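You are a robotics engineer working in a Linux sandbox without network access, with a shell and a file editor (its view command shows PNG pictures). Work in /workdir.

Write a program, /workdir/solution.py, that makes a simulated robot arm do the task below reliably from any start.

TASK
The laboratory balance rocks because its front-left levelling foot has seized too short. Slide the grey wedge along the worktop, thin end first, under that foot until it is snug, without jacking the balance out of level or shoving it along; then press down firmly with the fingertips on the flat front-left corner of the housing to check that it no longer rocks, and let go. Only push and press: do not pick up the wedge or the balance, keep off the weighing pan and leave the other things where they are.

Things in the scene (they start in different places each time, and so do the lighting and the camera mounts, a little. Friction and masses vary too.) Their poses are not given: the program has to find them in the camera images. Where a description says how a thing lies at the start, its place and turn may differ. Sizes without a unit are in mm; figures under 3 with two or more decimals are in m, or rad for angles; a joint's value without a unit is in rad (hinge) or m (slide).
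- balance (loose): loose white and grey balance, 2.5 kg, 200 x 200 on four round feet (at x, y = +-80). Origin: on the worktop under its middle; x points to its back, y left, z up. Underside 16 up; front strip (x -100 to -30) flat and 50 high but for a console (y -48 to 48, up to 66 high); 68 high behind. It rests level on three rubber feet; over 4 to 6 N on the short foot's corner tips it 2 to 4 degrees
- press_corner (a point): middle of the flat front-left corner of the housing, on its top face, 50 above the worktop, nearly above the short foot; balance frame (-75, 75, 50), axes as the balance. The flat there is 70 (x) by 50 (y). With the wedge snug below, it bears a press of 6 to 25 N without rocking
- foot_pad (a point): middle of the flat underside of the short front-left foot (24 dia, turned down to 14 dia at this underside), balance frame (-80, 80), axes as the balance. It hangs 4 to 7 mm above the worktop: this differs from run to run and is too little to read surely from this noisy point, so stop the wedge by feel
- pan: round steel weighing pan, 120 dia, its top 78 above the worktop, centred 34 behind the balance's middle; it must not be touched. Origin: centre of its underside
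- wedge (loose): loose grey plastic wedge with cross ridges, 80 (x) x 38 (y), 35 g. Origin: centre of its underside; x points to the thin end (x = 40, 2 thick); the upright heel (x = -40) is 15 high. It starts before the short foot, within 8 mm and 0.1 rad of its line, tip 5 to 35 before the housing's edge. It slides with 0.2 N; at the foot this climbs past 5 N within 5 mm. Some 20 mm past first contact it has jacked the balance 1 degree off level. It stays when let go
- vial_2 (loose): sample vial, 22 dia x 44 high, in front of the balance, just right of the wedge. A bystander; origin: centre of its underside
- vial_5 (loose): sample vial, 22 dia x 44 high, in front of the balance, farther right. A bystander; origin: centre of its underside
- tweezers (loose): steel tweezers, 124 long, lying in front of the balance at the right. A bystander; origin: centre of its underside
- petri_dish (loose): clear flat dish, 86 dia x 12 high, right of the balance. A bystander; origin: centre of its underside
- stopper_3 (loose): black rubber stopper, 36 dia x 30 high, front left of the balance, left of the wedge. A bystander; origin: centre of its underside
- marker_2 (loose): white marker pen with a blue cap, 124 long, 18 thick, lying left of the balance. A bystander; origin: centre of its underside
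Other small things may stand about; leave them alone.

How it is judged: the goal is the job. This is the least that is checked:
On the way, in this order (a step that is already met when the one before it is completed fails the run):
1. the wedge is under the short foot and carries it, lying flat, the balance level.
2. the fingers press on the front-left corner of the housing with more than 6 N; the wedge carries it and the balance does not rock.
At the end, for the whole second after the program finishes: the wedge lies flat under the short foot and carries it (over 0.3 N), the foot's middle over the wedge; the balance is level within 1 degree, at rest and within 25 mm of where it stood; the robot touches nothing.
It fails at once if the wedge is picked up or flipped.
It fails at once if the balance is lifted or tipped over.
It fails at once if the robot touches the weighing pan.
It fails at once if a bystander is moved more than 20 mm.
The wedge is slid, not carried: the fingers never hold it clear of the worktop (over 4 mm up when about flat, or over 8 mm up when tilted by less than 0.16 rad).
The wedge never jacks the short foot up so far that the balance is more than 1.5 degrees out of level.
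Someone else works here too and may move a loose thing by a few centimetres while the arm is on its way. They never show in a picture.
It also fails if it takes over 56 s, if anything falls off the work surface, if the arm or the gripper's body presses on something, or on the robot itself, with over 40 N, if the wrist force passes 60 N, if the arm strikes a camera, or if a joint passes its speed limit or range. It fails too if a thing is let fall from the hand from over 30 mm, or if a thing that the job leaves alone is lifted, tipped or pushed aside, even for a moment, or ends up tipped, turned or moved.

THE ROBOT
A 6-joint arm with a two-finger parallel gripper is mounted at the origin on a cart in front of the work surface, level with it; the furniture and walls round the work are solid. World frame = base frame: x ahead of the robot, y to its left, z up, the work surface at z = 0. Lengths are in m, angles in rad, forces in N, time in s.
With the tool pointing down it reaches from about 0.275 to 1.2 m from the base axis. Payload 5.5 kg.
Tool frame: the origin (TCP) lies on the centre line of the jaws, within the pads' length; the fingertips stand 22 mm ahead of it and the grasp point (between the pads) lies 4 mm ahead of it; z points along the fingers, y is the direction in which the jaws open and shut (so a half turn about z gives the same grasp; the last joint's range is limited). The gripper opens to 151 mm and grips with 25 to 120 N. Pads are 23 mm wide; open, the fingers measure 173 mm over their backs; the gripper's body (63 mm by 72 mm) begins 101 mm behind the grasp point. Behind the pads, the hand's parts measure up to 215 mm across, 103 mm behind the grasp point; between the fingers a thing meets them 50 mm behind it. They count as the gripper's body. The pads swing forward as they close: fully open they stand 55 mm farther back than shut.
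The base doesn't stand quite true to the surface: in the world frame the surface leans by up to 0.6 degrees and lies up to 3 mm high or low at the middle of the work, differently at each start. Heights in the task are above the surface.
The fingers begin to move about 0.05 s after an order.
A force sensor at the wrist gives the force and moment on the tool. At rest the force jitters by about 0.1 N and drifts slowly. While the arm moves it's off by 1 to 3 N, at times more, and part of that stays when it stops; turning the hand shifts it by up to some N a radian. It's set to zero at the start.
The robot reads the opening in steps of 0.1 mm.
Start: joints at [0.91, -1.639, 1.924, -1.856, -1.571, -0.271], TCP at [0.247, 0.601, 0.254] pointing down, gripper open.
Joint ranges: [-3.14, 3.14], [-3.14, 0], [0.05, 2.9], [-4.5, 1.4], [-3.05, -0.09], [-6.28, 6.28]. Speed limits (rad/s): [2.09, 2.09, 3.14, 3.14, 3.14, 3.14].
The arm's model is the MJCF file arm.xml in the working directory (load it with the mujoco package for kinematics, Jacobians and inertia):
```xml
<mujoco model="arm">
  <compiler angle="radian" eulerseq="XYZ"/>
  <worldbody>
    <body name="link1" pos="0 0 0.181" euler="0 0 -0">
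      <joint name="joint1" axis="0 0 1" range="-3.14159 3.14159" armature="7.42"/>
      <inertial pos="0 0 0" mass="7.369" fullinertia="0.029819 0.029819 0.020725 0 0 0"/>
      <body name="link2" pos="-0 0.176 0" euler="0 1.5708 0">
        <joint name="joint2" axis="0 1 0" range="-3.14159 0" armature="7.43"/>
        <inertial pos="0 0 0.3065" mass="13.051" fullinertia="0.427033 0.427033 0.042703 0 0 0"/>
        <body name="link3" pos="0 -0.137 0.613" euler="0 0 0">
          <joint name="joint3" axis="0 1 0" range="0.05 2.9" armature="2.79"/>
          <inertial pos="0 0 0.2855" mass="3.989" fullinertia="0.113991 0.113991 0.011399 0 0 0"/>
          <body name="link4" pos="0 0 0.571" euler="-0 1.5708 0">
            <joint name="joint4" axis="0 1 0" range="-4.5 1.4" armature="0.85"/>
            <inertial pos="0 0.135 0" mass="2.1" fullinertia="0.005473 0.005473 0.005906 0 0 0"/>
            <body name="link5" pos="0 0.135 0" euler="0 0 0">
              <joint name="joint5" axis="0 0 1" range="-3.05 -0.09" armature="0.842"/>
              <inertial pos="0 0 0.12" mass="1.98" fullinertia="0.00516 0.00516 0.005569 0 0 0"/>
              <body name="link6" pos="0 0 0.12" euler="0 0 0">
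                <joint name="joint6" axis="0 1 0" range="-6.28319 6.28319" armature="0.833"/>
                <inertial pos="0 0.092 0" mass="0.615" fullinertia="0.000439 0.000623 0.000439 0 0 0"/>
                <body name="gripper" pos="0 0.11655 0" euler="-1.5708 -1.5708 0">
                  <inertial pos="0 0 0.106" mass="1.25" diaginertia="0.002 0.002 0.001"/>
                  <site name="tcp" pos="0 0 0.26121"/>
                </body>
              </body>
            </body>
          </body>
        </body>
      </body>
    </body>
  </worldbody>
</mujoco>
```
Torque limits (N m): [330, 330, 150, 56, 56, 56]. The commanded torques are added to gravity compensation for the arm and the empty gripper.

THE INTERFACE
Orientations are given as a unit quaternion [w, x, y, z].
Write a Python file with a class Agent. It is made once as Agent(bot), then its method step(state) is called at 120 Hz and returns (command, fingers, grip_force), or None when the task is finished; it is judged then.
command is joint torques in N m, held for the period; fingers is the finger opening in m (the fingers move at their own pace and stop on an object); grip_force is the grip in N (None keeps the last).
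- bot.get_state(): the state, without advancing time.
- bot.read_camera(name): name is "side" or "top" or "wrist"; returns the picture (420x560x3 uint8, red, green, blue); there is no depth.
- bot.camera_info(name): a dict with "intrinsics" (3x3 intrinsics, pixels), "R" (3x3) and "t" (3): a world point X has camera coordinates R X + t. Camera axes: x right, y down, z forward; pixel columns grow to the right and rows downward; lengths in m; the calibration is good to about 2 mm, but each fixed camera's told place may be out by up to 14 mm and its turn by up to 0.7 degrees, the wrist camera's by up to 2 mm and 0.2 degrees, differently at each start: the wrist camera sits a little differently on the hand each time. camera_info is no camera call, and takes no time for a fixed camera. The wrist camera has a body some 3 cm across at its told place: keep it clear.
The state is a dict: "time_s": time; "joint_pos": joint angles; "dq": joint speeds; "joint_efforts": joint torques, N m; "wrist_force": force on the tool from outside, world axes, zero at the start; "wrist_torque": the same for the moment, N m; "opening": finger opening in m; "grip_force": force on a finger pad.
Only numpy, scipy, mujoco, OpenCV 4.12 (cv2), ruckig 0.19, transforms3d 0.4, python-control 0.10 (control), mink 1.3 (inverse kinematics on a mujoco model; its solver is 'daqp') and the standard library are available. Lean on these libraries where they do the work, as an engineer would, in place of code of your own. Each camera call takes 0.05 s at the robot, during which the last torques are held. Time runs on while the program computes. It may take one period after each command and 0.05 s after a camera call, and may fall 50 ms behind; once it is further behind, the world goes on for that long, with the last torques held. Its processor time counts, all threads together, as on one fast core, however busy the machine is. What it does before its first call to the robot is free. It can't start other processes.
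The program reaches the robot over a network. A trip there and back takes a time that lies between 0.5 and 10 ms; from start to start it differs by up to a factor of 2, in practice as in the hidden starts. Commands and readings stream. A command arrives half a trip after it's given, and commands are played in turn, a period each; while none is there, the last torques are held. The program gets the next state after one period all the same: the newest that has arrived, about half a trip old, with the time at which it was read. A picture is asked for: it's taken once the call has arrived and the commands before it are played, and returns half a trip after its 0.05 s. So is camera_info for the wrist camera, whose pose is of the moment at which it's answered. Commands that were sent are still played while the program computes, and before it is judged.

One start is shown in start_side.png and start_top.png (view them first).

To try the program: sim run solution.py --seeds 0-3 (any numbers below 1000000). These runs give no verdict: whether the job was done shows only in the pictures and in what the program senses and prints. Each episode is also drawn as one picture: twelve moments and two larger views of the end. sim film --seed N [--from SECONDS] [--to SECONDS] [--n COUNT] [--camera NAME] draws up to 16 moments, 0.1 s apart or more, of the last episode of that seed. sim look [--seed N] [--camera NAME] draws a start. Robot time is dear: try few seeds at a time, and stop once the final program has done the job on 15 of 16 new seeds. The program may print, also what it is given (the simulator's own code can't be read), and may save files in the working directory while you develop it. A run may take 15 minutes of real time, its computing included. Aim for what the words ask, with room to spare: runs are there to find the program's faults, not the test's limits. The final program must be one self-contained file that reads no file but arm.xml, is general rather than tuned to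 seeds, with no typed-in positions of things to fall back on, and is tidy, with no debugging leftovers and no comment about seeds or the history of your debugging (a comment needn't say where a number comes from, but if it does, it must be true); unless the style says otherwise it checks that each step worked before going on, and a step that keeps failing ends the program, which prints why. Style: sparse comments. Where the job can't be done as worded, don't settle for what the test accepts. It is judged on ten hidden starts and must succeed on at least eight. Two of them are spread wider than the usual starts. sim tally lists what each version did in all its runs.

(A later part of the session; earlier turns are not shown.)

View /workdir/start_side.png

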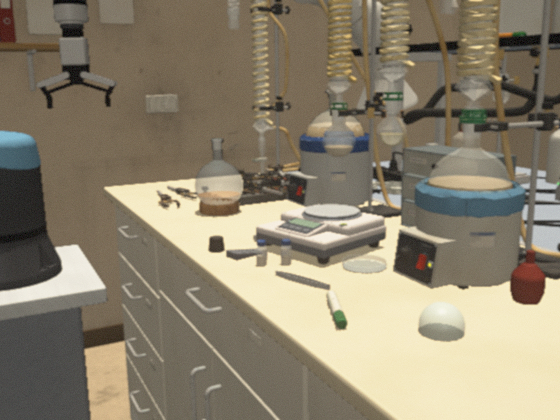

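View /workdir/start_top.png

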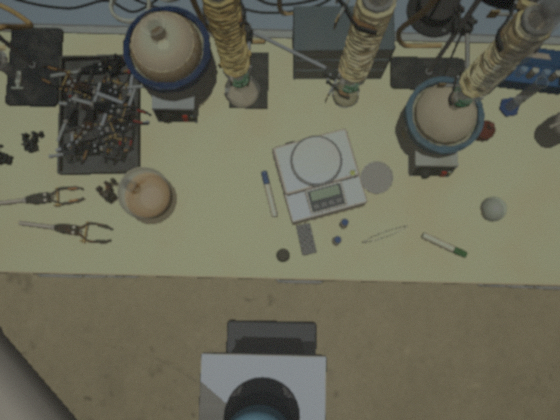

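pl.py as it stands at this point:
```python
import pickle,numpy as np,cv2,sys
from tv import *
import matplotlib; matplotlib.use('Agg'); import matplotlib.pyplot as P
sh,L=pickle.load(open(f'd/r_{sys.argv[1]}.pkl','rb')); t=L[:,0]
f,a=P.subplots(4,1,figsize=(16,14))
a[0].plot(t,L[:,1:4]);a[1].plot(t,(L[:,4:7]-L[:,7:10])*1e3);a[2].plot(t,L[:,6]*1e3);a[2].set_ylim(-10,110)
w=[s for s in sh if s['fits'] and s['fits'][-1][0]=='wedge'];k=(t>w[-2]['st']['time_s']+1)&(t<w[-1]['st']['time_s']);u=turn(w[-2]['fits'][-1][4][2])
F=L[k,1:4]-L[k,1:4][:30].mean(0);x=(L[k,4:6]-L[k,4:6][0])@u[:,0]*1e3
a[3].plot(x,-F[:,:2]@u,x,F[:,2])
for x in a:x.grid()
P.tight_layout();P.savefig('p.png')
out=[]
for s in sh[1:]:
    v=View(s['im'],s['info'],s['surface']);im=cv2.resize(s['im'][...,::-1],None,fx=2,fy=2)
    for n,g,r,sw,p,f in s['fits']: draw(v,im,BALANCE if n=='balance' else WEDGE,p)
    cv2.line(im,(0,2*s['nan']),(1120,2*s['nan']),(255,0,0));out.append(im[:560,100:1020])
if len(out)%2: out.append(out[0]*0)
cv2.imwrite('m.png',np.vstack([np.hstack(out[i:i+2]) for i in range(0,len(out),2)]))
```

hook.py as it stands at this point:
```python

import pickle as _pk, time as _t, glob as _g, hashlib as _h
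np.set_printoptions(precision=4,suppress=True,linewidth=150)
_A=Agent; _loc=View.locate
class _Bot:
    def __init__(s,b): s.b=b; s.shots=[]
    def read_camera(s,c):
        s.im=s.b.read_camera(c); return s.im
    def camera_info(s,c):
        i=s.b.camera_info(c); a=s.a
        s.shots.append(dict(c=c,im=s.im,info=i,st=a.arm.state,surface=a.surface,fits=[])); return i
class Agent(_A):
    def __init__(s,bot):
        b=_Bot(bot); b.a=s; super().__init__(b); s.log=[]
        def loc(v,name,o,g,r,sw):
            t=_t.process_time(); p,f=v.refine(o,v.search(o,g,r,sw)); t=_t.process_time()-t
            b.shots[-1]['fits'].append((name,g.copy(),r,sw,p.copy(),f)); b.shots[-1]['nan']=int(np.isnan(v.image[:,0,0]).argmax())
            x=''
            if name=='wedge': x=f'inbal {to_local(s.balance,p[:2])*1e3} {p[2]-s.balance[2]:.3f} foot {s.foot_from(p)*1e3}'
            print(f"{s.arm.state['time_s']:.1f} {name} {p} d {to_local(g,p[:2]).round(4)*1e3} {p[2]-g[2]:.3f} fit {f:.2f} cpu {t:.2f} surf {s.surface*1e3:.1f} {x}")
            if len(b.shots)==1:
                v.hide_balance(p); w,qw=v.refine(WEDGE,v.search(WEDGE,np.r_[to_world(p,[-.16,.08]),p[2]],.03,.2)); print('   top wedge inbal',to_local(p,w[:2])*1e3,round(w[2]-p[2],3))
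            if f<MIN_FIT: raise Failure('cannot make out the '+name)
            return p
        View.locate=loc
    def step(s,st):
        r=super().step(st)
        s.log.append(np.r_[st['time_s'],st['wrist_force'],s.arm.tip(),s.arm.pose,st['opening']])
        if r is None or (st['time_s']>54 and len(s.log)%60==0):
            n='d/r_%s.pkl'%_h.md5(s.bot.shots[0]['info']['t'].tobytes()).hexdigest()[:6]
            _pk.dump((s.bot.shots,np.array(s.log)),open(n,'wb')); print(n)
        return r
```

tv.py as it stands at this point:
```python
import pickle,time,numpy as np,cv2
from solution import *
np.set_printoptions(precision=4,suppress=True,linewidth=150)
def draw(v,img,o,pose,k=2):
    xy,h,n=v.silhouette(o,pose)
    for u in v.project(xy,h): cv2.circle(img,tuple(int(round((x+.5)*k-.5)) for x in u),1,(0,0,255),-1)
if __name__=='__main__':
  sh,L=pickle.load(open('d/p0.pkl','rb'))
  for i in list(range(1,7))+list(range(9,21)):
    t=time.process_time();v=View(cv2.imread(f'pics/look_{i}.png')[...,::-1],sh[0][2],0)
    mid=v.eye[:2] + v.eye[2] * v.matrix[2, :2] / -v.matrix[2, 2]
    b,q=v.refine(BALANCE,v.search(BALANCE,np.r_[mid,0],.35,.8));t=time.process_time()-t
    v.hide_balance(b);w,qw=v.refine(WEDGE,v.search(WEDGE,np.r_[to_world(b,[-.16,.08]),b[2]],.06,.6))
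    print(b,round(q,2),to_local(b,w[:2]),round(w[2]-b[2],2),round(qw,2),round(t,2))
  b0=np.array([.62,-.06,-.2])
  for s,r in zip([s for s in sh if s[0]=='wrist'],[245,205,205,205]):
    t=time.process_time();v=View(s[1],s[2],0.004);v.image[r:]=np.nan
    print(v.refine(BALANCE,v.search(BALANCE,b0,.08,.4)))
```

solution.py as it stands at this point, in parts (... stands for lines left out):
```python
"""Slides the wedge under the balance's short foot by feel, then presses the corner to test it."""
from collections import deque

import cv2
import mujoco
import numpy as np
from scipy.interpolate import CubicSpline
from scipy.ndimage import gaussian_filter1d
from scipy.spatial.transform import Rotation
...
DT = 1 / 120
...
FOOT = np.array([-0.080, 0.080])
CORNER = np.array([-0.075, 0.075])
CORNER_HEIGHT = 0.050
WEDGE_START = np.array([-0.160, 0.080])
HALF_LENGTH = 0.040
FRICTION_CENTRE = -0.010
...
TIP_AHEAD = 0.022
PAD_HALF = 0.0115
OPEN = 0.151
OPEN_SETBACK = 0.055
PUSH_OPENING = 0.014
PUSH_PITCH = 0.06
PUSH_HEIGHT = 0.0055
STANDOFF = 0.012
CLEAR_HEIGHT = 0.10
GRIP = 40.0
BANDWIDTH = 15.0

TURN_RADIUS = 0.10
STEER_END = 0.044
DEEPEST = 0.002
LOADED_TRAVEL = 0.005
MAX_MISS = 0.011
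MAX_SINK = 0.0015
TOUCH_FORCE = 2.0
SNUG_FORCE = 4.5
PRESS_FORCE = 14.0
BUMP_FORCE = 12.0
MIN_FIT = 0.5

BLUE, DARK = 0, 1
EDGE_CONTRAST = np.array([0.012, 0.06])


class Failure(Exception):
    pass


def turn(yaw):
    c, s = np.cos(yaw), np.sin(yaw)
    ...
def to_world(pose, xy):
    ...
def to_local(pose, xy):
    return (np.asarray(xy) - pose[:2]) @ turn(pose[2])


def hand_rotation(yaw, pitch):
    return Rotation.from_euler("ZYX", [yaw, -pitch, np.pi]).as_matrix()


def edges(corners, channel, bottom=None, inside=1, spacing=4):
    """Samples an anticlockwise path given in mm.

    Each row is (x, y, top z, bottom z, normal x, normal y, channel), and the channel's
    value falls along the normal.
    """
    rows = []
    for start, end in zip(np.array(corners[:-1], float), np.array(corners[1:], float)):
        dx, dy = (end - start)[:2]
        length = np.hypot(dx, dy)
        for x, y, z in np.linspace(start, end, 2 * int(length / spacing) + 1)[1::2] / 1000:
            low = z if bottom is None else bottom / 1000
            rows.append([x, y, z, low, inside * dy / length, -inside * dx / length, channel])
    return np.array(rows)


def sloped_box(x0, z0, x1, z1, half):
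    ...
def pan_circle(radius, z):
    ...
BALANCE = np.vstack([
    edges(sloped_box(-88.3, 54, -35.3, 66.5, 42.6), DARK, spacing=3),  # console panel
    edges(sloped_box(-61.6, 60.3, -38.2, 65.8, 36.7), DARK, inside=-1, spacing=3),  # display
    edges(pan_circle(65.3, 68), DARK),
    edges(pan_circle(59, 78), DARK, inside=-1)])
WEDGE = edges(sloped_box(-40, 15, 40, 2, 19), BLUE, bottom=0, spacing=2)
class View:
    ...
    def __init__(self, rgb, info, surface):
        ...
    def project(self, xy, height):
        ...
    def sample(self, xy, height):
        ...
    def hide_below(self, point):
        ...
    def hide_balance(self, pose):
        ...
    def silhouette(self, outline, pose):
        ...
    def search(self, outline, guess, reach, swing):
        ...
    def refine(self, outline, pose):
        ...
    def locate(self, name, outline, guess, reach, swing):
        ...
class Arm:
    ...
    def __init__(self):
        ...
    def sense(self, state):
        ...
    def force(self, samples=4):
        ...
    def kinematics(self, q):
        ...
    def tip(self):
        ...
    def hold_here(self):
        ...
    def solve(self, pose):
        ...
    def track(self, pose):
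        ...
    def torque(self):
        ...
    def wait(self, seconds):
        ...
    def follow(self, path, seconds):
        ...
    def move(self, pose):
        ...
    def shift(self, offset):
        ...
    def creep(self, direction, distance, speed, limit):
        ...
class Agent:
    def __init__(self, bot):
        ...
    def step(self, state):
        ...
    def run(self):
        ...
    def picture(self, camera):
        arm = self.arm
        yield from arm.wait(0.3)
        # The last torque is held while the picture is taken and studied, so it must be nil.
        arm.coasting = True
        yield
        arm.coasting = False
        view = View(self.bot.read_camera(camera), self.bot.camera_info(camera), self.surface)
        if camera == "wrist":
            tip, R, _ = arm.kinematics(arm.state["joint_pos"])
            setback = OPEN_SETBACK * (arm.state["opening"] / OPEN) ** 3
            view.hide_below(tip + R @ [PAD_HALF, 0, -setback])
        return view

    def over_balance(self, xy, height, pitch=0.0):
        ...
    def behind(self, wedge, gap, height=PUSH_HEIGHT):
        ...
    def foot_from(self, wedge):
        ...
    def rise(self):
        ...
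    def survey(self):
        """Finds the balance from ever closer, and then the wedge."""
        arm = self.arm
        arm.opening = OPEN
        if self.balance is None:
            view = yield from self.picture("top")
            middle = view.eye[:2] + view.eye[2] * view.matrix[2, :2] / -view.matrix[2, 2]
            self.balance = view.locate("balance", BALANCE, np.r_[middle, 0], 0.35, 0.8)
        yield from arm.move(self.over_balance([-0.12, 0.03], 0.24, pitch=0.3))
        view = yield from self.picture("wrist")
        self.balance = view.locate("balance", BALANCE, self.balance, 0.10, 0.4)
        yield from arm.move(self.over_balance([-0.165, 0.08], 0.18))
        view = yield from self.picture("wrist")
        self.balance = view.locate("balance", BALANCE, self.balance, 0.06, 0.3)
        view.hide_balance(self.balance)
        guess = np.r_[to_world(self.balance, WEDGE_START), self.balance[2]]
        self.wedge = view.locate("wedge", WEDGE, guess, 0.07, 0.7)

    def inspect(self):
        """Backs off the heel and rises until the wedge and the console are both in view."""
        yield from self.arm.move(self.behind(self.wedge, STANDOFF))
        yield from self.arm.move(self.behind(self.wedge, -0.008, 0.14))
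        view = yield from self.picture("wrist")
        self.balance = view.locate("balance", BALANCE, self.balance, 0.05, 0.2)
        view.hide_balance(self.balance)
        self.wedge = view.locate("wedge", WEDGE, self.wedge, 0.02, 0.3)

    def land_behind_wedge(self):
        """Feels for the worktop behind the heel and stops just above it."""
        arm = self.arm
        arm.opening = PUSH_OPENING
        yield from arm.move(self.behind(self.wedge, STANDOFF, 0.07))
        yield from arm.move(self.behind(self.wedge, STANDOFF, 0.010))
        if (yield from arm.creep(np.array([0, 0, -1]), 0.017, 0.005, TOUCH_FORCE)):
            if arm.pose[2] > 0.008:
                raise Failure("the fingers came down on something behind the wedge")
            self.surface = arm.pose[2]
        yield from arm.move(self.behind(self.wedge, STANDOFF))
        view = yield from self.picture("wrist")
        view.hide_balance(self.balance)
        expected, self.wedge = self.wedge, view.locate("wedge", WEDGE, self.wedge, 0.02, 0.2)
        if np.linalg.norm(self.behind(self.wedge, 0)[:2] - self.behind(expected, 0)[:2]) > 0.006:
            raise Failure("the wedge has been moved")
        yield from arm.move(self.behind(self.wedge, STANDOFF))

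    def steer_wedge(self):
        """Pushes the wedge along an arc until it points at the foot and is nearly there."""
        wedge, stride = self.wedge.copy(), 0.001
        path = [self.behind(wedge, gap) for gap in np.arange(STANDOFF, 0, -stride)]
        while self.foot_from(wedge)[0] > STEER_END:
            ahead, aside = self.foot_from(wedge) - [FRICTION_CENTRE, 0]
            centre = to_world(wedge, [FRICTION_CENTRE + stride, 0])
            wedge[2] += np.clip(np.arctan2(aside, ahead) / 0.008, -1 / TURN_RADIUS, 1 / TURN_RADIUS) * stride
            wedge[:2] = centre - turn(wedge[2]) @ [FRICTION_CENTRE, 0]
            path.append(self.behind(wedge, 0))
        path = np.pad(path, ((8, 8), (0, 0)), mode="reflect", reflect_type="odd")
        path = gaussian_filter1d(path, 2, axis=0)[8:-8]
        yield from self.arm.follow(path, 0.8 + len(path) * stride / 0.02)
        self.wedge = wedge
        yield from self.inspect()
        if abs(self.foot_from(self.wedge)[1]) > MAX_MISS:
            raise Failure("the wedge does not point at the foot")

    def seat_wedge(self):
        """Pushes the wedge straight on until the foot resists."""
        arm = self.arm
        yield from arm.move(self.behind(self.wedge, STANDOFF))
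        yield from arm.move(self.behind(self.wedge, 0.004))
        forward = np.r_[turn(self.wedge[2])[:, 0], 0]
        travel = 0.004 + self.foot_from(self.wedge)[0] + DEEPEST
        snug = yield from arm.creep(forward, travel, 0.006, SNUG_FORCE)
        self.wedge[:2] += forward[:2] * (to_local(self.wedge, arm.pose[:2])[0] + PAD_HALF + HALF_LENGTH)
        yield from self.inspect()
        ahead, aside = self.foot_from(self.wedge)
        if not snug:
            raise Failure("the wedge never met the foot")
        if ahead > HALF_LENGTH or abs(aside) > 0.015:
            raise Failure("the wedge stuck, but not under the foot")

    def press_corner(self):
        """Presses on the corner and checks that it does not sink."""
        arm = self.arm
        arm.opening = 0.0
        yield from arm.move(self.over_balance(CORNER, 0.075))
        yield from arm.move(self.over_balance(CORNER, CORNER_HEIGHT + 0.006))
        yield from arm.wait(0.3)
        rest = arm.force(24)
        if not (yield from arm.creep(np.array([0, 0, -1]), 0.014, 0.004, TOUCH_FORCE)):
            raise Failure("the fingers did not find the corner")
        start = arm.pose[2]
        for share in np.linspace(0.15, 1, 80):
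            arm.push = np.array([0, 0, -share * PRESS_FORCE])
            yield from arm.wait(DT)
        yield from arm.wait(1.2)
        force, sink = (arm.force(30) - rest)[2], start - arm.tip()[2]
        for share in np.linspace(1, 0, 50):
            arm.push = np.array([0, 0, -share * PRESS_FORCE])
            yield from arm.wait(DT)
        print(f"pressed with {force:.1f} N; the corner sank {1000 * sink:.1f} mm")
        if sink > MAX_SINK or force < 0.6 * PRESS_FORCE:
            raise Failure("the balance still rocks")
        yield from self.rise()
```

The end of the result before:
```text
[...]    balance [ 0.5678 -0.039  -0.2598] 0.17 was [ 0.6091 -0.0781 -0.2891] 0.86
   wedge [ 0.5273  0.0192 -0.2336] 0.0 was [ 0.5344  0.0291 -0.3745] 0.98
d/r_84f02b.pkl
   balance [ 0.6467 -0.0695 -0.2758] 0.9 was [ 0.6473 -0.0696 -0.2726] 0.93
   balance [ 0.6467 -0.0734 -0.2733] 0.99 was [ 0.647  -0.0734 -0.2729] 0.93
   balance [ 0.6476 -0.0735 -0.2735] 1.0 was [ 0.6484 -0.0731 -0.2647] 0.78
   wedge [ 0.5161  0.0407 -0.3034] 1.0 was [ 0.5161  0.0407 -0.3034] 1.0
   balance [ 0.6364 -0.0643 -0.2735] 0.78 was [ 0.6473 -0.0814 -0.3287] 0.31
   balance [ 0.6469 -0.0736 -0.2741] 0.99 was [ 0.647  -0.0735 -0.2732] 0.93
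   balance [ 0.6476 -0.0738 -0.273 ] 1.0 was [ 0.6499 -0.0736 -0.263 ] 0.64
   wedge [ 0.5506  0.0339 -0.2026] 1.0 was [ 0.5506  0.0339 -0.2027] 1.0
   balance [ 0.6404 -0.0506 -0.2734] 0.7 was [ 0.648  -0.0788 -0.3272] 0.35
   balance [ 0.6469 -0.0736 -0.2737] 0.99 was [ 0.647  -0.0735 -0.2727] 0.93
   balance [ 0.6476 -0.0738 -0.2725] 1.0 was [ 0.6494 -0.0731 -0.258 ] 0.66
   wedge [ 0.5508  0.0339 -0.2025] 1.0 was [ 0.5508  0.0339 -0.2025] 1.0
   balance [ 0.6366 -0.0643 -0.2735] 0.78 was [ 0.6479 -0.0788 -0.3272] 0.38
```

```bash
cd /workdir; python - <<'E'
s=open('solution.py').read()
s=s.replace("from collections import deque","from collections import deque, namedtuple")
s=s.replace("""
BLUE, DARK = 0, 1
EDGE_CONTRAST = np.array([0.012, 0.06])
""","")
a=s.index("def edges(");b=s.index("class Arm")
s=s[:a]+'''def edges(corners, spacing, bottom=None, sign=1):
    """Samples an anticlockwise path in mm as rows (x, y, top z, bottom z, normal x, normal y) in m."""
    corners = np.array(corners, float)
    rows = []
    for start, end in zip(corners[:-1], corners[1:]):
        dx, dy = (end - start)[:2]
        length = np.hypot(dx, dy)
        for x, y, z in np.linspace(start, end, 2 * int(length / spacing) + 1)[1::2] / 1000:
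            low = z if bottom is None else bottom / 1000
            rows.append([x, y, z, low, sign * dy / length, -sign * dx / length])
    return np.array(rows)


def ramp(x0, z0, x1, z1, half):
    return [(x0, half, z0), (x0, -half, z0), (x1, -half, z1), (x1, half, z1), (x0, half, z0)]


def pan_circle(radius, z):
    return [(34 + radius * np.cos(a), radius * np.sin(a), z) for a in np.linspace(0, 2 * np.pi, 61)]


# A mix of log red, green and blue falls by at least the contrast along the outline's normals.
# The balance is known by its dark parts, the wedge by being bluer than the worktop even in shadow.
Shape = namedtuple("Shape", "name mix contrast outline")
BALANCE = Shape("balance", (-1 / 3, -1 / 3, -1 / 3), 0.06, np.vstack([
    edges(ramp(-88.3, 54, -35.3, 66.5, 42.6), 3),  # console panel
    edges(ramp(-61.6, 60.3, -38.2, 65.8, 36.7), 3, sign=-1),  # display
    edges(pan_circle(65.3, 68), 4),  # ring round the pan
    edges(pan_circle(59, 78), 4, sign=-1)]))
WEDGE = Shape("wedge", (-0.5, -0.5, 1), 0.012, edges(ramp(-40, 15, 40, 2, 19), 2, bottom=0))


class View:
    """A calibrated picture. Heights are above the worktop; hidden pixels are NaN."""

    def __init__(self, rgb, info, surface):
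        self.image = np.log(cv2.GaussianBlur(rgb.astype(np.float32), (0, 0), 0.8) + 6)
        K, R, t = (np.asarray(info[key]) for key in ("intrinsics", "R", "t"))
        t = t + surface * R[:, 2]
        self.matrix = K @ np.c_[R, t]
        self.focal = K[0, 0]
        self.eye = -R.T @ t
        self.middle = (self.eye - R[2] * self.eye[2] / R[2, 2])[:2]

    def project(self, xy, height):
        P = self.matrix
        uvw = xy @ P[:, :2].T + np.asarray(height)[..., None] * P[:, 2] + P[:, 3]
        return (uvw[..., :2] / uvw[..., 2:]).astype(np.float32)

    def sample(self, shape, xy, height):
        colours = cv2.remap(self.image, self.project(xy, height), None, cv2.INTER_LINEAR,
                            borderValue=(np.nan,) * 3)
        return colours @ np.float32(shape.mix)

    def hide_below(self, xy, height):
        self.image[int(self.project(xy, height)[1]) - 5:] = np.nan

    def hide_balance(self, pose):
        corners = to_world(pose, 0.1015 * np.array([[1, 1], [1, -1], [-1, -1], [-1, 1]]))
        pixels = np.vstack([self.project(corners, z) for z in (0.016, 0.048)])
        mask = np.zeros(self.image.shape[:2], np.uint8)
        cv2.fillConvexPoly(mask, cv2.convexHull(np.rint(pixels).astype(np.int32)), 1)
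        self.image[mask > 0] = np.nan

    def silhouette(self, shape, pose):
        xy = to_world(pose, shape.outline[:, :2])
        normal = shape.outline[:, 4:] @ turn(pose[2]).T
        side_seen = np.sum((self.eye[:2] - xy) * normal, axis=1) > 0
        return xy, np.where(side_seen, shape.outline[:, 3], shape.outline[:, 2]), normal

    def search(self, shape, guess, reach, swing):
        """The pose near guess at which the outline best matches the picture's edges."""
        half = 36
        cell = np.linalg.norm(shape.outline[:, :2], axis=1).max() / 32
        plane = shape.outline[:, 2].mean()
        axis = cell * np.arange(-half - int(reach / cell), half + int(reach / cell) + 1)
        grid = np.stack(np.meshgrid(axis, axis), axis=-1) + guess[:2]
        slope = -np.nan_to_num(np.dstack(np.gradient(self.sample(shape, grid, plane))[::-1]))
        slope /= np.linalg.norm(slope, axis=2, keepdims=True) + shape.contrast
        slope = cv2.GaussianBlur(slope, (0, 0), 0.6)
        best, pose = -np.inf, None
        for yaw in guess[2] + np.arange(-swing, swing + 0.01, 0.05):
            xy, height, normal = self.silhouette(shape, np.r_[guess[:2], yaw])
            xy += (xy - self.eye[:2]) * ((height - plane) / (self.eye[2] - height))[:, None]
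            u, v = np.clip(np.rint((xy - guess[:2]) / cell).astype(int).T, -half, half) + half
            kernel = np.zeros((2 * half + 1, 2 * half + 1, 2), np.float32)
            np.add.at(kernel, (v, u), normal)
            _, score, _, (u, v) = cv2.minMaxLoc(cv2.matchTemplate(slope, kernel, cv2.TM_CCORR))
            if score > best:
                best, pose = score, np.r_[grid[v + half, u + half], yaw]
        return pose

    def refine(self, shape, pose):
        """Fits the outline to nearby edges. Returns the pose and the share of the outline that fits."""
        pixel = (self.eye[2] - shape.outline[:, 2].mean()) / self.focal
        lever = 0.05
        for span in (8, 5, 3, 3):
            xy, height, normal = self.silhouette(shape, pose)
            steps = np.arange(-span - 1, span + 1.1, 0.25)
            across = xy[:, None] + pixel * steps[:, None] * normal[:, None]
            profile = self.sample(shape, across, height[:, None])
            drop, steps = profile[:, :-8] - profile[:, 8:], steps[4:-4]
            seen = np.isfinite(drop[:, np.abs(steps) <= 1]).all(axis=1)
            drop = np.nan_to_num(drop)
            offset = steps[np.argmax(drop * np.exp(-0.5 * (steps / span) ** 2), axis=1)]
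            drop *= np.abs(steps - offset[:, None]) <= 1.5
            weight = np.maximum(drop - 0.5 * drop.max(axis=1, keepdims=True), 0) + 1e-9
            offset = weight @ steps / weight.sum(axis=1)
            found = seen & (drop.max(axis=1) > shape.contrast)
            arm = xy - pose[:2]
            A = np.c_[normal, (arm[:, 0] * normal[:, 1] - arm[:, 1] * normal[:, 0]) / lever]
            error = offset
            for scale in (span, span / 2, 1.0, 0.7):
                w = found / (1 + (error / scale) ** 2)
                shift = np.linalg.solve(A.T @ (A * w[:, None]) + 0.05 * np.eye(3), A.T @ (w * offset))
                error = offset - A @ shift
            pose = pose + pixel * shift / [1, 1, lever]
        fits = found & (np.abs(error) < 1.5)
        return pose, fits.sum() / max(seen.sum(), 40)

    def locate(self, shape, guess, reach, swing):
        pose, fit = self.refine(shape, self.search(shape, guess, reach, swing))
        if fit < MIN_FIT:
            raise Failure(f"cannot make out the {shape.name}")
        return pose


'''+s[b:]
s=s.replace('locate("balance", ','locate(').replace('locate("wedge", ','locate(')
s=s.replace("            middle = view.eye[:2] + view.eye[2] * view.matrix[2, :2] / -view.matrix[2, 2]\n","").replace("np.r_[middle, 0]","np.r_[view.middle, 0]")
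s=s.replace("""            view.hide_below(tip + R @ [PAD_HALF, 0, -setback])""","""            finger = tip + R @ [PAD_HALF, 0, -setback]
            view.hide_below(finger[:2], finger[2] - self.surface)""")
open('solution.py','w').write(s)
s=open('hook.py').read()
s=s.replace("def loc(v,name,o,g,r,sw):","def loc(v,o,g,r,sw):\n            name=o.name")
open('hook.py','w').write(s)
s=open('tv.py').read()
s=s.replace("mid=v.eye[:2] + v.eye[2] * v.matrix[2, :2] / -v.matrix[2, 2]","mid=v.middle")
open('tv.py','w').write(s)
E
python tv.py | tail -7 && (cat solution.py hook.py; echo "SNUG_FORCE=12;LOADED_TRAVEL=.009") > dev.py && sim run dev.py --seeds 6;python pl.py $(ls -t d/r_* | head -1 | cut -c5-10)
```

View /workdir/p.png

View /workdir/m.png

```text
[ 0.6653 -0.0674 -0.2706] 0.88 [-0.1583  0.0738] -0.02 0.96 0.27
[ 0.6479 -0.1487 -0.0929] 0.86 [-0.1537  0.0712] 0.07 0.99 0.3
[ 0.6562 -0.0484 -0.0641] 0.83 [-0.1691  0.0793] 0.03 1.0 0.33
(array([ 0.6089, -0.0777, -0.2897]), np.float64(0.9852941176470589))
(array([ 0.609 , -0.0781, -0.2884]), np.float64(0.9952830188679245))
(array([ 0.6092, -0.078 , -0.289 ]), np.float64(1.0))
(array([ 0.609 , -0.0783, -0.2889]), np.float64(0.9933774834437086))
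seed 6: ran (32.33 s, 0.15 s of it while the program computed)
  peaks (forces smoothed over 0.04 s; joint_speed as a share of its limit): {'wrist_N': 12.88, 'joint_speed': 0.42}
  printed:
    0.3 balance [ 0.6603  0.044  -0.0725] d [138.9 104.7] -0.072 fit 0.91 cpu 0.33 surf 0.0 
       top wedge inbal [-143.5192   81.9769] -0.017
    3.4 balance [ 0.6608  0.0474 -0.0737] d [0.2 3.3] -0.001 fit 0.98 cpu 0.08 surf 0.0 
    4.7 balance [ 0.6613  0.0468 -0.0735] d [ 0.6 -0.5] 0.000 fit 1.00 cpu 0.05 surf 0.0 
    4.7 wedge [ 0.5216  0.1404 -0.108 ] d [13.8  3.1] -0.034 fit 1.00 cpu 0.15 surf 0.0 inbal [-146.1838   83.0638] -0.034 foot [66.25   -0.7803]
    9.2 wedge [ 0.5223  0.1401 -0.1078] d [ 0.8 -0.3] 0.000 fit 0.99 cpu 0.03 surf 3.5 inbal [-145.4329   82.7665] -0.034 foot [65.4892 -0.523 ]
    14.1 balance [ 0.6613  0.0475 -0.0735] d [-0.   0.7] 0.000 fit 1.00 cpu 0.04 surf 3.5 
    14.1 wedge [ 0.5453  0.1377 -0.1102] d [1.1 0.3] 0.005 fit 1.00 cpu 0.04 surf 3.5 inbal [-122.2909   81.3952] -0.037 foot [42.3136  0.1579]
    23.8 balance [ 0.6615  0.0473 -0.0729] d [ 0.2 -0.2] 0.001 fit 0.99 cpu 0.04 surf 3.5 
    23.8 wedge [ 0.5756  0.1346 -0.1047] d [1.  0.3] 0.005 fit 1.00 cpu 0.04 surf 3.5 inbal [-92.0606  80.878 ] -0.032 foot [12.0824 -0.4936]
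    pressed with 12.6 N; the corner sank 0.3 mm
    done: the wedge is snug and the balance does not rock
    d/r_de2d46.pkl
seed 6 drawn, picture: /workdir/pics/film_7_6.png
1 run
```

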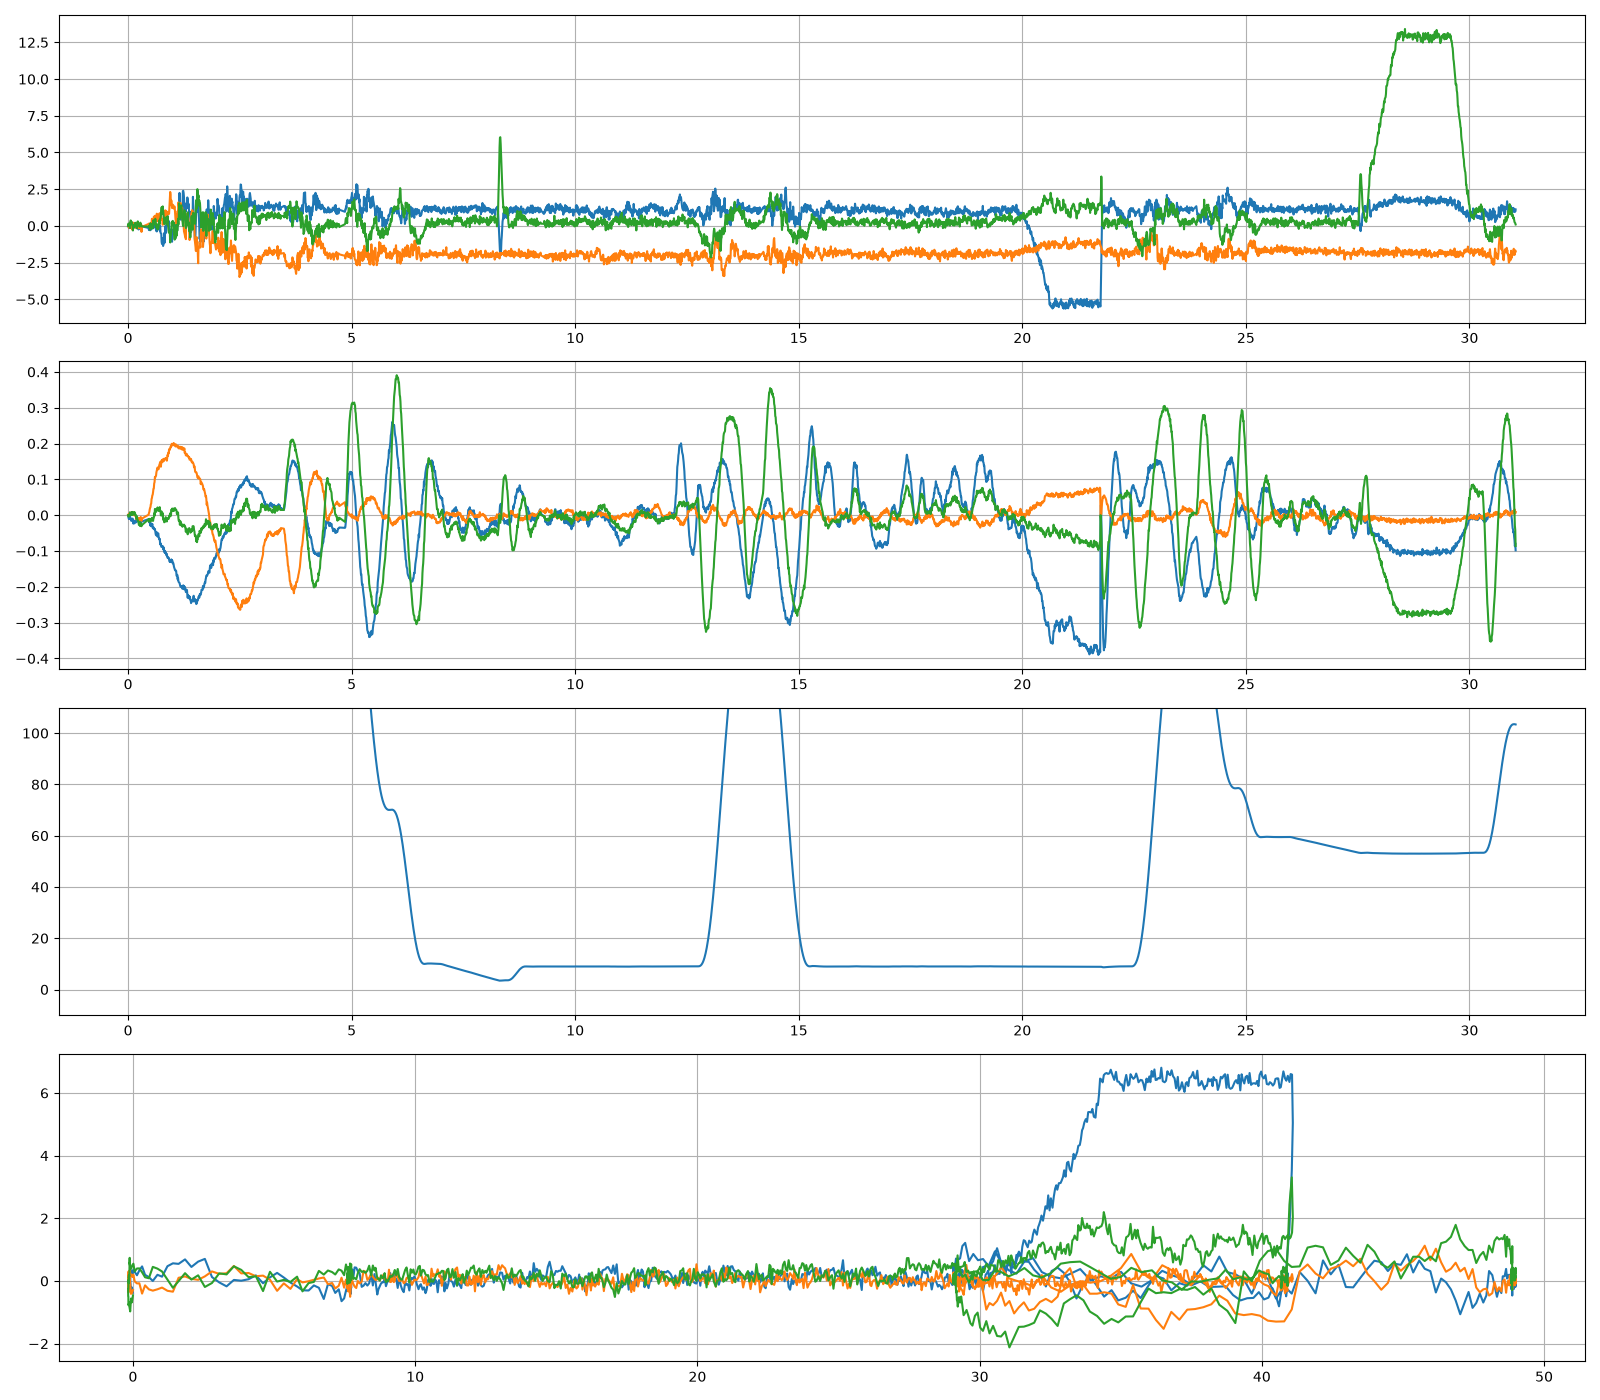

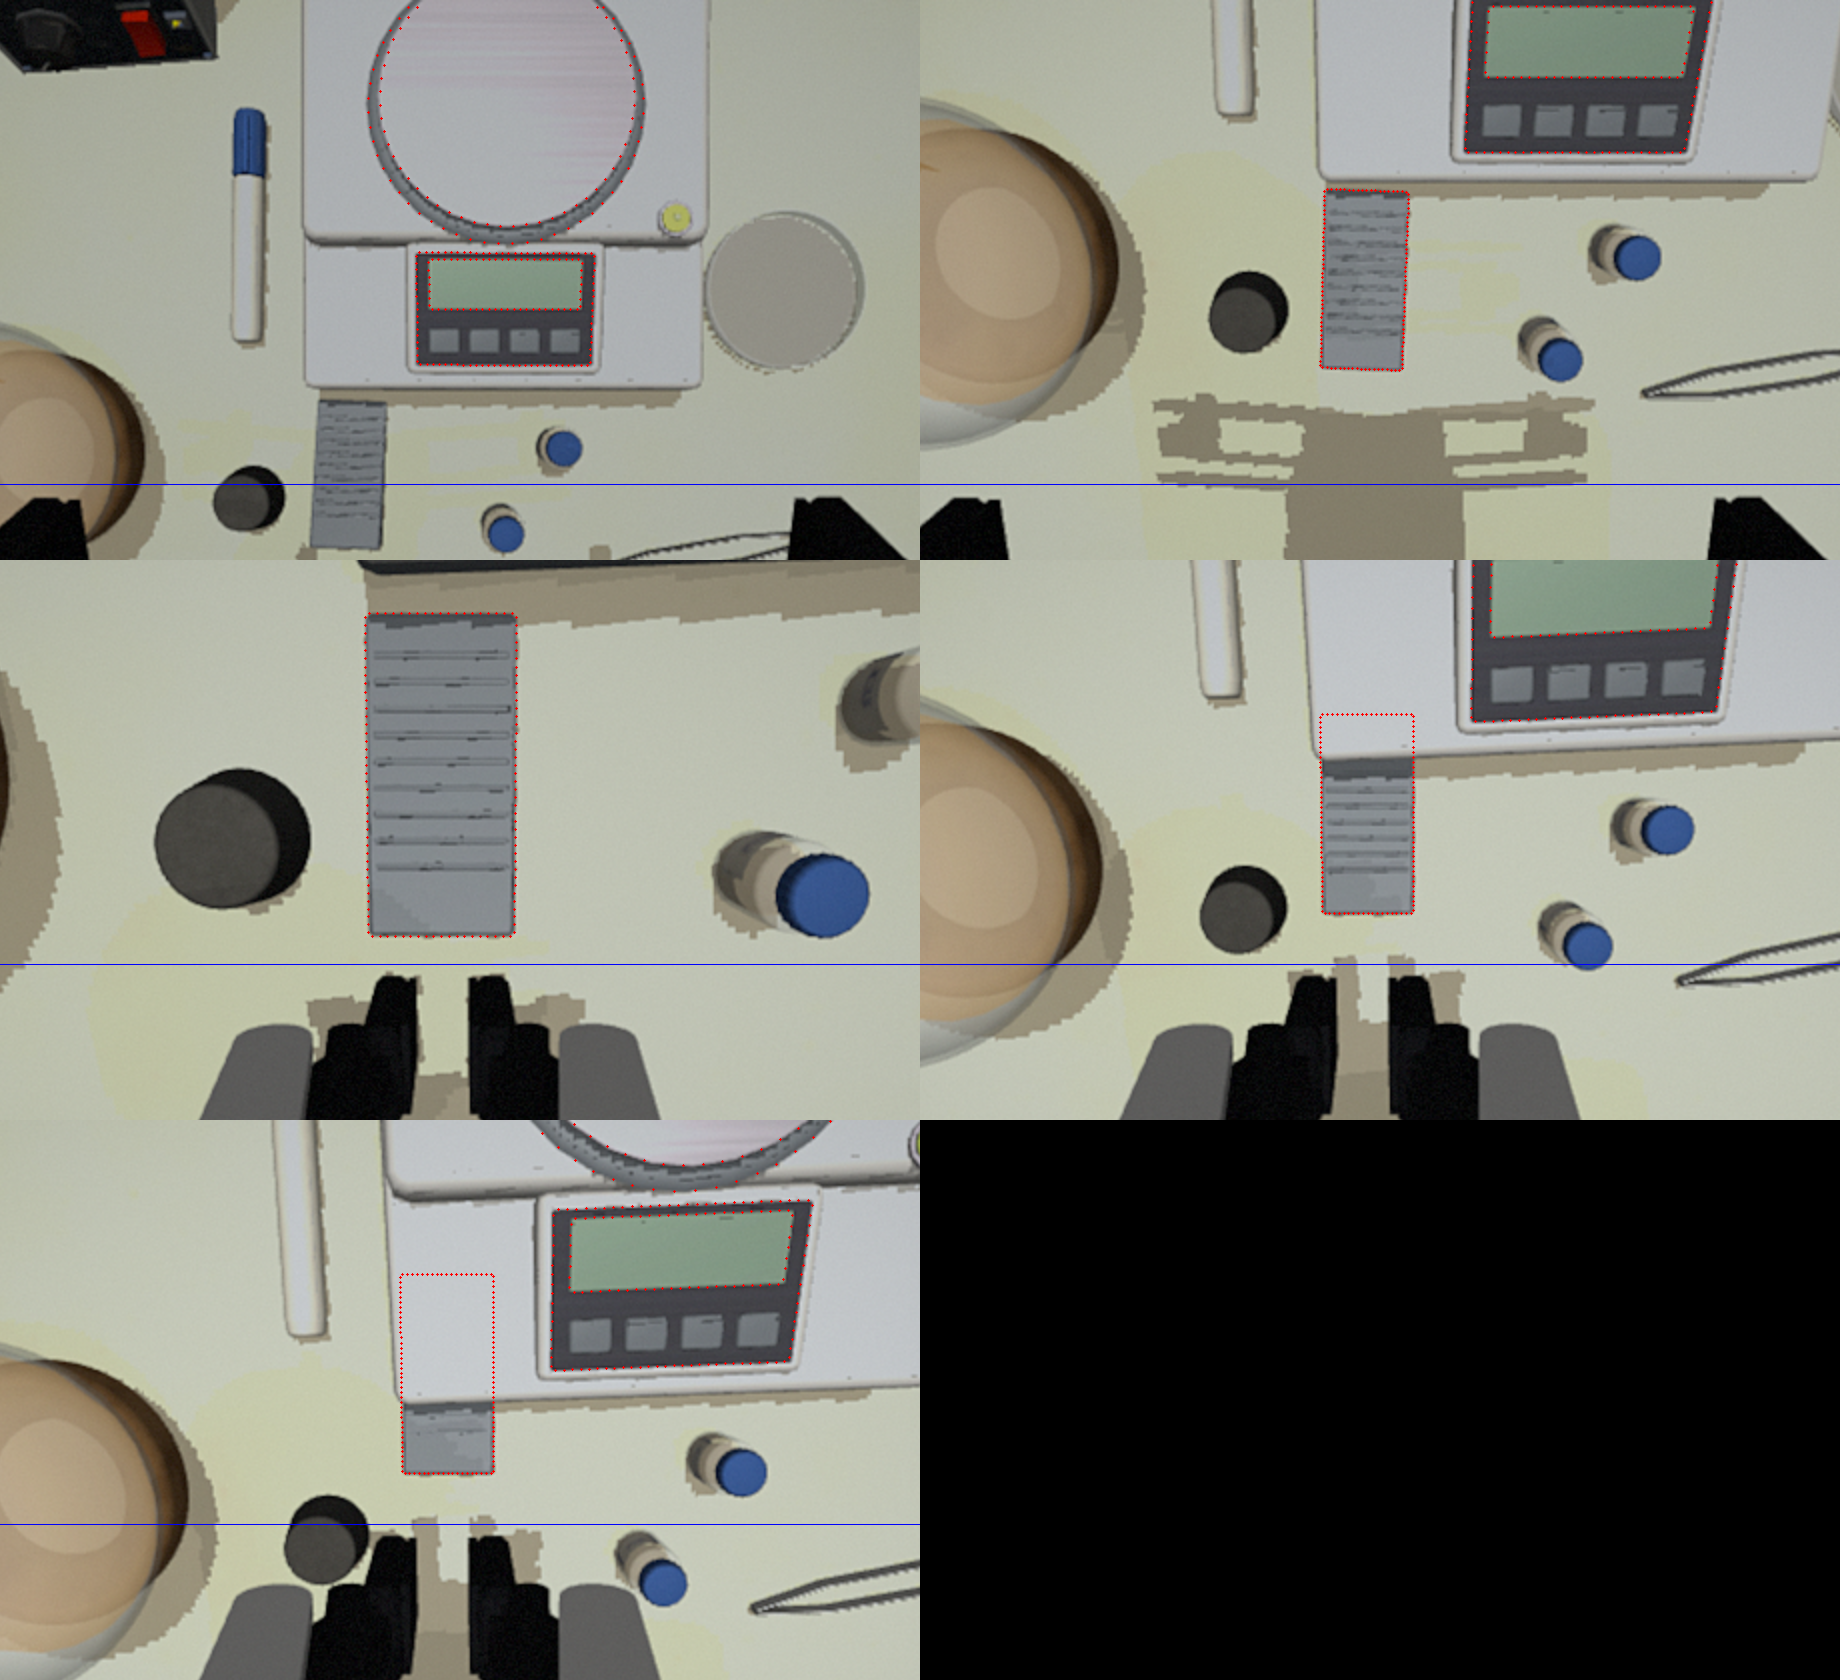

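```bash
cd /workdir; python - <<'E'
s=open('solution.py').read()
s=s.replace('''        """Backs off the heel and rises until the wedge and the console are both in view."""
        yield from self.arm.move(self.behind(self.wedge, STANDOFF))
''','''        """Looks from where the wedge and the console are both in view."""
''')
s=s.replace("""        self.wedge = wedge
        yield from self.inspect()""","""        self.wedge = wedge
        yield from self.arm.move(self.behind(wedge, STANDOFF))
        yield from self.inspect()""")
s=s.replace("""HALF_LENGTH)
        yield from self.inspect()""","""HALF_LENGTH)
        yield from arm.move(self.behind(self.wedge, STANDOFF))
        yield from self.inspect()""")
s=s.replace("""            raise Failure("the balance still rocks")
        yield from self.rise()
""","""            raise Failure("the balance still rocks")
        seated = self.foot_from(self.wedge)[0]
        yield from arm.move(self.over_balance(CORNER, 0.075))
        yield from self.inspect()
        if self.foot_from(self.wedge)[0] - seated > MAX_SLIP:
            raise Failure("the wedge slipped back under the press")
""")
s=s.replace("MAX_SINK =","MAX_SLIP = 0.001\nMAX_SINK =").replace("LOADED_TRAVEL = 0.005","LOADED_TRAVEL = 0.004").replace("CLEAR_HEIGHT = 0.10","CLEAR_HEIGHT = 0.16")
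s=s.replace("""        arm.opening = PUSH_OPENING
""","""        arm.opening = PUSH_OPENING
        yield from arm.wait(0.6)
""")
open('solution.py','w').write(s)
E
cat solution.py hook.py > dev.py && sim run dev.py --seeds 1-5
```

```text
seed 1: ran (34.12 s, 0.14 s of it while the program computed)
  peaks (forces smoothed over 0.04 s; joint_speed as a share of its limit): {'wrist_N': 13.4, 'joint_speed': 0.65}
  printed:
    0.3 balance [ 0.6335 -0.0238  0.2666] d [129.6  19.1] 0.267 fit 0.86 cpu 0.28 surf 0.0 
       top wedge inbal [-165.3698   79.07  ] -0.021
    3.3 balance [ 0.6422 -0.0391  0.2719] d [  4.4 -17.1] 0.005 fit 0.99 cpu 0.08 surf 0.0 
    4.6 balance [ 0.6427 -0.0388  0.2714] d [0.6 0.1] -0.001 fit 1.00 cpu 0.04 surf 0.0 
    4.6 wedge [ 0.4619 -0.0072  0.2506] d [-5.7 -1. ] -0.021 fit 1.00 cpu 0.14 surf 0.0 inbal [-165.7064   78.9591] -0.021 foot [85.6663  2.8205]
    10.2 wedge [ 0.4623 -0.0072  0.2522] d [ 0.3 -0.2] 0.002 fit 0.94 cpu 0.03 surf 1.1 inbal [-165.3999   78.7881] -0.019 foot [85.361   2.8463]
    16.1 balance [ 0.6426 -0.0386  0.2716] d [-0.1  0.2] 0.000 fit 1.00 cpu 0.03 surf 1.1 
    16.1 wedge [0.5033 0.0051 0.286 ] d [0.8 0.3] 0.001 fit 1.00 cpu 0.03 surf 1.1 inbal [-122.5217   79.5012] 0.014 foot [42.5244 -0.1132]
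    24.4 balance [ 0.6425 -0.0387  0.2722] d [-0.1 -0. ] 0.001 fit 0.98 cpu 0.02 surf 1.1 
    24.4 wedge [0.524  0.011  0.2846] d [ 0.7 -0.1] -0.001 fit 1.00 cpu 0.03 surf 1.1 inbal [-100.7603   79.743 ] 0.012 foot [20.7619 -0.0003]
    pressed with 13.2 N; the corner sank 0.2 mm
    32.8 balance [ 0.6425 -0.0387  0.2717] d [-0. -0.] -0.001 fit 0.97 cpu 0.03 surf 1.1 
    32.8 wedge [0.5239 0.011  0.2845] d [-0.1 -0. ] -0.000 fit 1.00 cpu 0.04 surf 1.1 inbal [-100.8918   79.6895] 0.013 foot [20.894   0.0428]
    done: the wedge is snug and the balance does not rock
    d/r_030c11.pkl
seed 2: ran (33.4 s, 0.17 s of it while the program computed)
  peaks (forces smoothed over 0.04 s; joint_speed as a share of its limit): {'wrist_N': 13.55, 'joint_speed': 0.46}
  printed:
    0.3 balance [ 0.6297 -0.0644 -0.2496] d [ 94.1 -18.7] -0.250 fit 0.88 cpu 0.30 surf 0.0 
       top wedge inbal [-157.4237   83.8039] -0.08
    3.8 balance [ 0.616  -0.0675 -0.2457] d [-12.5  -6.4] 0.004 fit 0.99 cpu 0.08 surf 0.0 
    5.1 balance [ 0.6163 -0.0676 -0.2449] d [0.3 0. ] 0.001 fit 1.00 cpu 0.05 surf 0.0 
    5.1 wedge [ 0.4847  0.0516 -0.335 ] d [3.5 3.7] -0.090 fit 1.00 cpu 0.15 surf 0.0 inbal [-156.5316   83.6667] -0.090 foot [76.5511  3.2342]
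    10.9 wedge [ 0.485   0.0518 -0.3343] d [0.2 0.3] 0.001 fit 0.95 cpu 0.03 surf 0.3 inbal [-156.3254   83.9774] -0.089 foot [76.3758  2.8502]
    16.3 balance [ 0.6164 -0.0674 -0.2458] d [0.1 0.2] -0.001 fit 1.00 cpu 0.03 surf 0.3 
    16.3 wedge [ 0.517   0.042  -0.2987] d [ 0.4 -0. ] -0.000 fit 1.00 cpu 0.03 surf 0.3 inbal [-123.1174   81.9182] -0.053 foot [43.1584  0.3663]
    23.9 balance [ 0.6162 -0.0673 -0.2447] d [-0.3  0.1] 0.001 fit 0.99 cpu 0.02 surf 0.3 
    23.9 wedge [ 0.5332  0.0371 -0.2973] d [0.2 0. ] 0.001 fit 1.00 cpu 0.03 surf 0.3 inbal [-105.8239   81.1182] -0.053 foot [25.847   0.2405]
    pressed with 13.3 N; the corner sank 0.2 mm
    32.0 balance [ 0.6162 -0.0673 -0.2446] d [-0. -0.] 0.000 fit 0.99 cpu 0.03 surf 0.3 
    32.0 wedge [ 0.5332  0.0371 -0.2969] d [0.1 0. ] 0.000 fit 1.00 cpu 0.04 surf 0.3 inbal [-105.7631   81.1521] -0.052 foot [25.7881  0.1954]
    done: the wedge is snug and the balance does not rock
    d/r_722f1f.pkl
seed 3: ran (34.91 s, 0.11 s of it while the program computed)
  peaks (forces smoothed over 0.04 s; joint_speed as a share of its limit): {'wrist_N': 13.27, 'joint_speed': 0.61}
  printed:
    0.3 balance [ 0.6157 -0.0281  0.0532] d [91.  26.8] 0.053 fit 0.91 cpu 0.36 surf 0.0 
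       top wedge inbal [-171.4397   78.9839] -0.075
    3.3 balance [ 0.6149 -0.0167  0.0497] d [-0.2 11.4] -0.004 fit 0.99 cpu 0.06 surf 0.0 
    4.6 balance [ 0.6155 -0.0164  0.0504] d [0.7 0.2] 0.001 fit 1.00 cpu 0.04 surf 0.0 
    4.6 wedge [ 0.441   0.0537 -0.0175] d [-10.7  -1.2] -0.068 fit 1.00 cpu 0.11 surf 0.0 inbal [-170.7089   78.8244] -0.068 foot [90.4206  7.3207]
    11.0 wedge [ 0.4407  0.0535 -0.0164] d [-0.3 -0.3] 0.001 fit 1.00 cpu 0.03 surf -3.4 inbal [-171.0637   78.5897] -0.067 foot [90.7665  7.485 ]
    17.2 balance [ 0.6159 -0.0173  0.0496] d [ 0.3 -1. ] -0.001 fit 1.00 cpu 0.03 surf -3.4 
    17.2 wedge [0.4896 0.0571 0.0645] d [1.  0.4] -0.000 fit 1.00 cpu 0.03 surf -3.4 inbal [-122.4018   80.6431] 0.015 foot [42.3875 -1.2772]
    26.0 balance [ 0.6156 -0.0174  0.0497] d [-0.2 -0. ] 0.000 fit 0.98 cpu 0.04 surf -3.4 
    26.0 wedge [0.5143 0.0586 0.0643] d [ 0.9 -0.1] -0.000 fit 1.00 cpu 0.04 surf -3.4 inbal [-97.4568  80.9483] 0.015 foot [17.441  -1.2035]
    pressed with 13.4 N; the corner sank 0.2 mm
    33.6 balance [ 0.6156 -0.0174  0.0499] d [-0.  0.] 0.000 fit 0.98 cpu 0.03 surf -3.4 
    33.6 wedge [0.5142 0.0586 0.0646] d [-0.1 -0. ] 0.000 fit 1.00 cpu 0.04 surf -3.4 inbal [-97.5027  80.9477] 0.015 foot [17.4868 -1.2058]
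    done: the wedge is snug and the balance does not rock
    d/r_234988.pkl
seed 4: ran (34.1 s, 0.16 s of it while the program computed)
  peaks (forces smoothed over 0.04 s; joint_speed as a share of its limit): {'wrist_N': 13.46, 'joint_speed': 0.5}
  printed:
    0.3 balance [ 0.6495 -0.1078 -0.2607] d [106.3 -52.3] -0.261 fit 0.90 cpu 0.28 surf 0.0 
       top wedge inbal [-155.1862   77.4243] -0.069
    3.8 balance [ 0.6628 -0.1109 -0.248 ] d [13.6  0.5] 0.013 fit 0.99 cpu 0.06 surf 0.0 
    5.1 balance [ 0.6627 -0.1109 -0.2487] d [-0.1  0. ] -0.001 fit 1.00 cpu 0.04 surf 0.0 
    5.1 wedge [ 0.5297  0.0035 -0.3154] d [ 3.  -1.9] -0.067 fit 1.00 cpu 0.11 surf 0.0 inbal [-156.9952   78.1122] -0.067 foot [76.6984  7.0126]
    10.2 wedge [ 0.5304  0.0032 -0.3143] d [ 0.7 -0.1] 0.001 fit 0.81 cpu 0.02 surf 3.4 inbal [-156.3021   77.9427] -0.066 foot [76.0034  7.0509]
    15.6 balance [ 0.6628 -0.11   -0.2474] d [-0.   0.9] 0.001 fit 1.00 cpu 0.03 surf 3.4 
    15.6 wedge [ 0.5646 -0.0042 -0.223 ] d [2.  0.3] 0.002 fit 1.00 cpu 0.04 surf 3.4 inbal [-121.1218   78.5617] 0.024 foot [41.1446  0.4364]
    24.5 balance [ 0.6627 -0.1101 -0.2474] d [-0.1 -0.1] -0.000 fit 0.99 cpu 0.03 surf 3.4 
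    24.5 wedge [ 0.5906 -0.0102 -0.2269] d [ 2.  -0.1] -0.004 fit 1.00 cpu 0.03 surf 3.4 inbal [-94.4389  79.2102] 0.020 foot [14.4521  0.4944]
    pressed with 13.2 N; the corner sank 0.2 mm
    32.7 balance [ 0.6627 -0.1101 -0.2473] d [-0.  0.] 0.000 fit 0.98 cpu 0.03 surf 3.4 
    32.7 wedge [ 0.5906 -0.0102 -0.2264] d [0. 0.] 0.001 fit 1.00 cpu 0.03 surf 3.4 inbal [-94.3779  79.2195] 0.021 foot [14.3911  0.4796]
    done: the wedge is snug and the balance does not rock
    d/r_1efb2b.pkl
seed 5: ran (32.24 s, 0.18 s of it while the program computed)
  peaks (forces smoothed over 0.04 s; joint_speed as a share of its limit): {'wrist_N': 13.35, 'joint_speed': 0.41}
  printed:
    0.3 balance [ 0.5764  0.0405 -0.1395] d [41.9 92.5] -0.139 fit 0.93 cpu 0.35 surf 0.0 
       top wedge inbal [-172.568    78.4405] -0.105
    3.6 balance [ 0.5791  0.0416 -0.1303] d [2.5 1.5] 0.009 fit 0.99 cpu 0.07 surf 0.0 
    4.9 balance [ 0.5791  0.0417 -0.1301] d [0.  0.1] 0.000 fit 1.00 cpu 0.05 surf 0.0 
    4.9 wedge [ 0.4179  0.1416 -0.2239] d [-12.8  -1.8] -0.094 fit 0.99 cpu 0.14 surf 0.0 inbal [-172.8432   78.1611] -0.094 foot [92.2631 10.5238]
    10.5 wedge [ 0.4175  0.1416 -0.2195] d [-0.3 -0.1] 0.004 fit 0.90 cpu 0.03 surf 1.2 inbal [-173.1656   78.0931] -0.089 foot [92.6236 10.2148]
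    16.8 balance [ 0.5792  0.042  -0.1296] d [0.  0.3] 0.000 fit 1.00 cpu 0.04 surf 1.2 
    16.8 wedge [ 0.4709  0.1359 -0.1087] d [3.6 0.2] 0.002 fit 0.95 cpu 0.04 surf 1.2 inbal [-119.5247   79.1126] 0.021 foot [39.5346  0.0601]
    22.7 balance [ 0.579   0.042  -0.1303] d [-0.2 -0.1] -0.001 fit 0.97 cpu 0.04 surf 1.2 
    22.7 wedge [ 0.481   0.135  -0.1041] d [3.4 0.2] 0.005 fit 1.00 cpu 0.04 surf 1.2 inbal [-109.2118   79.5108] 0.026 foot [29.2146 -0.2758]
    pressed with 13.2 N; the corner sank 0.2 mm
    30.9 balance [ 0.579   0.042  -0.1299] d [-0.  0.] 0.000 fit 0.97 cpu 0.04 surf 1.2 
    30.9 wedge [ 0.481   0.1351 -0.099 ] d [0.  0.1] 0.005 fit 0.91 cpu 0.04 surf 1.2 inbal [-109.1687   79.6015] 0.031 foot [29.1671 -0.5045]
    done: the wedge is snug and the balance does not rock
    d/r_f86950.pkl
seed 1 drawn, picture: /workdir/pics/film_12_1.png
seed 2 drawn, picture: /workdir/pics/film_12_2.png
seed 3 drawn, picture: /workdir/pics/film_12_3.png
seed 4 drawn, picture: /workdir/pics/film_12_4.png
seed 5 drawn, picture: /workdir/pics/film_12_5.png
5 run
```

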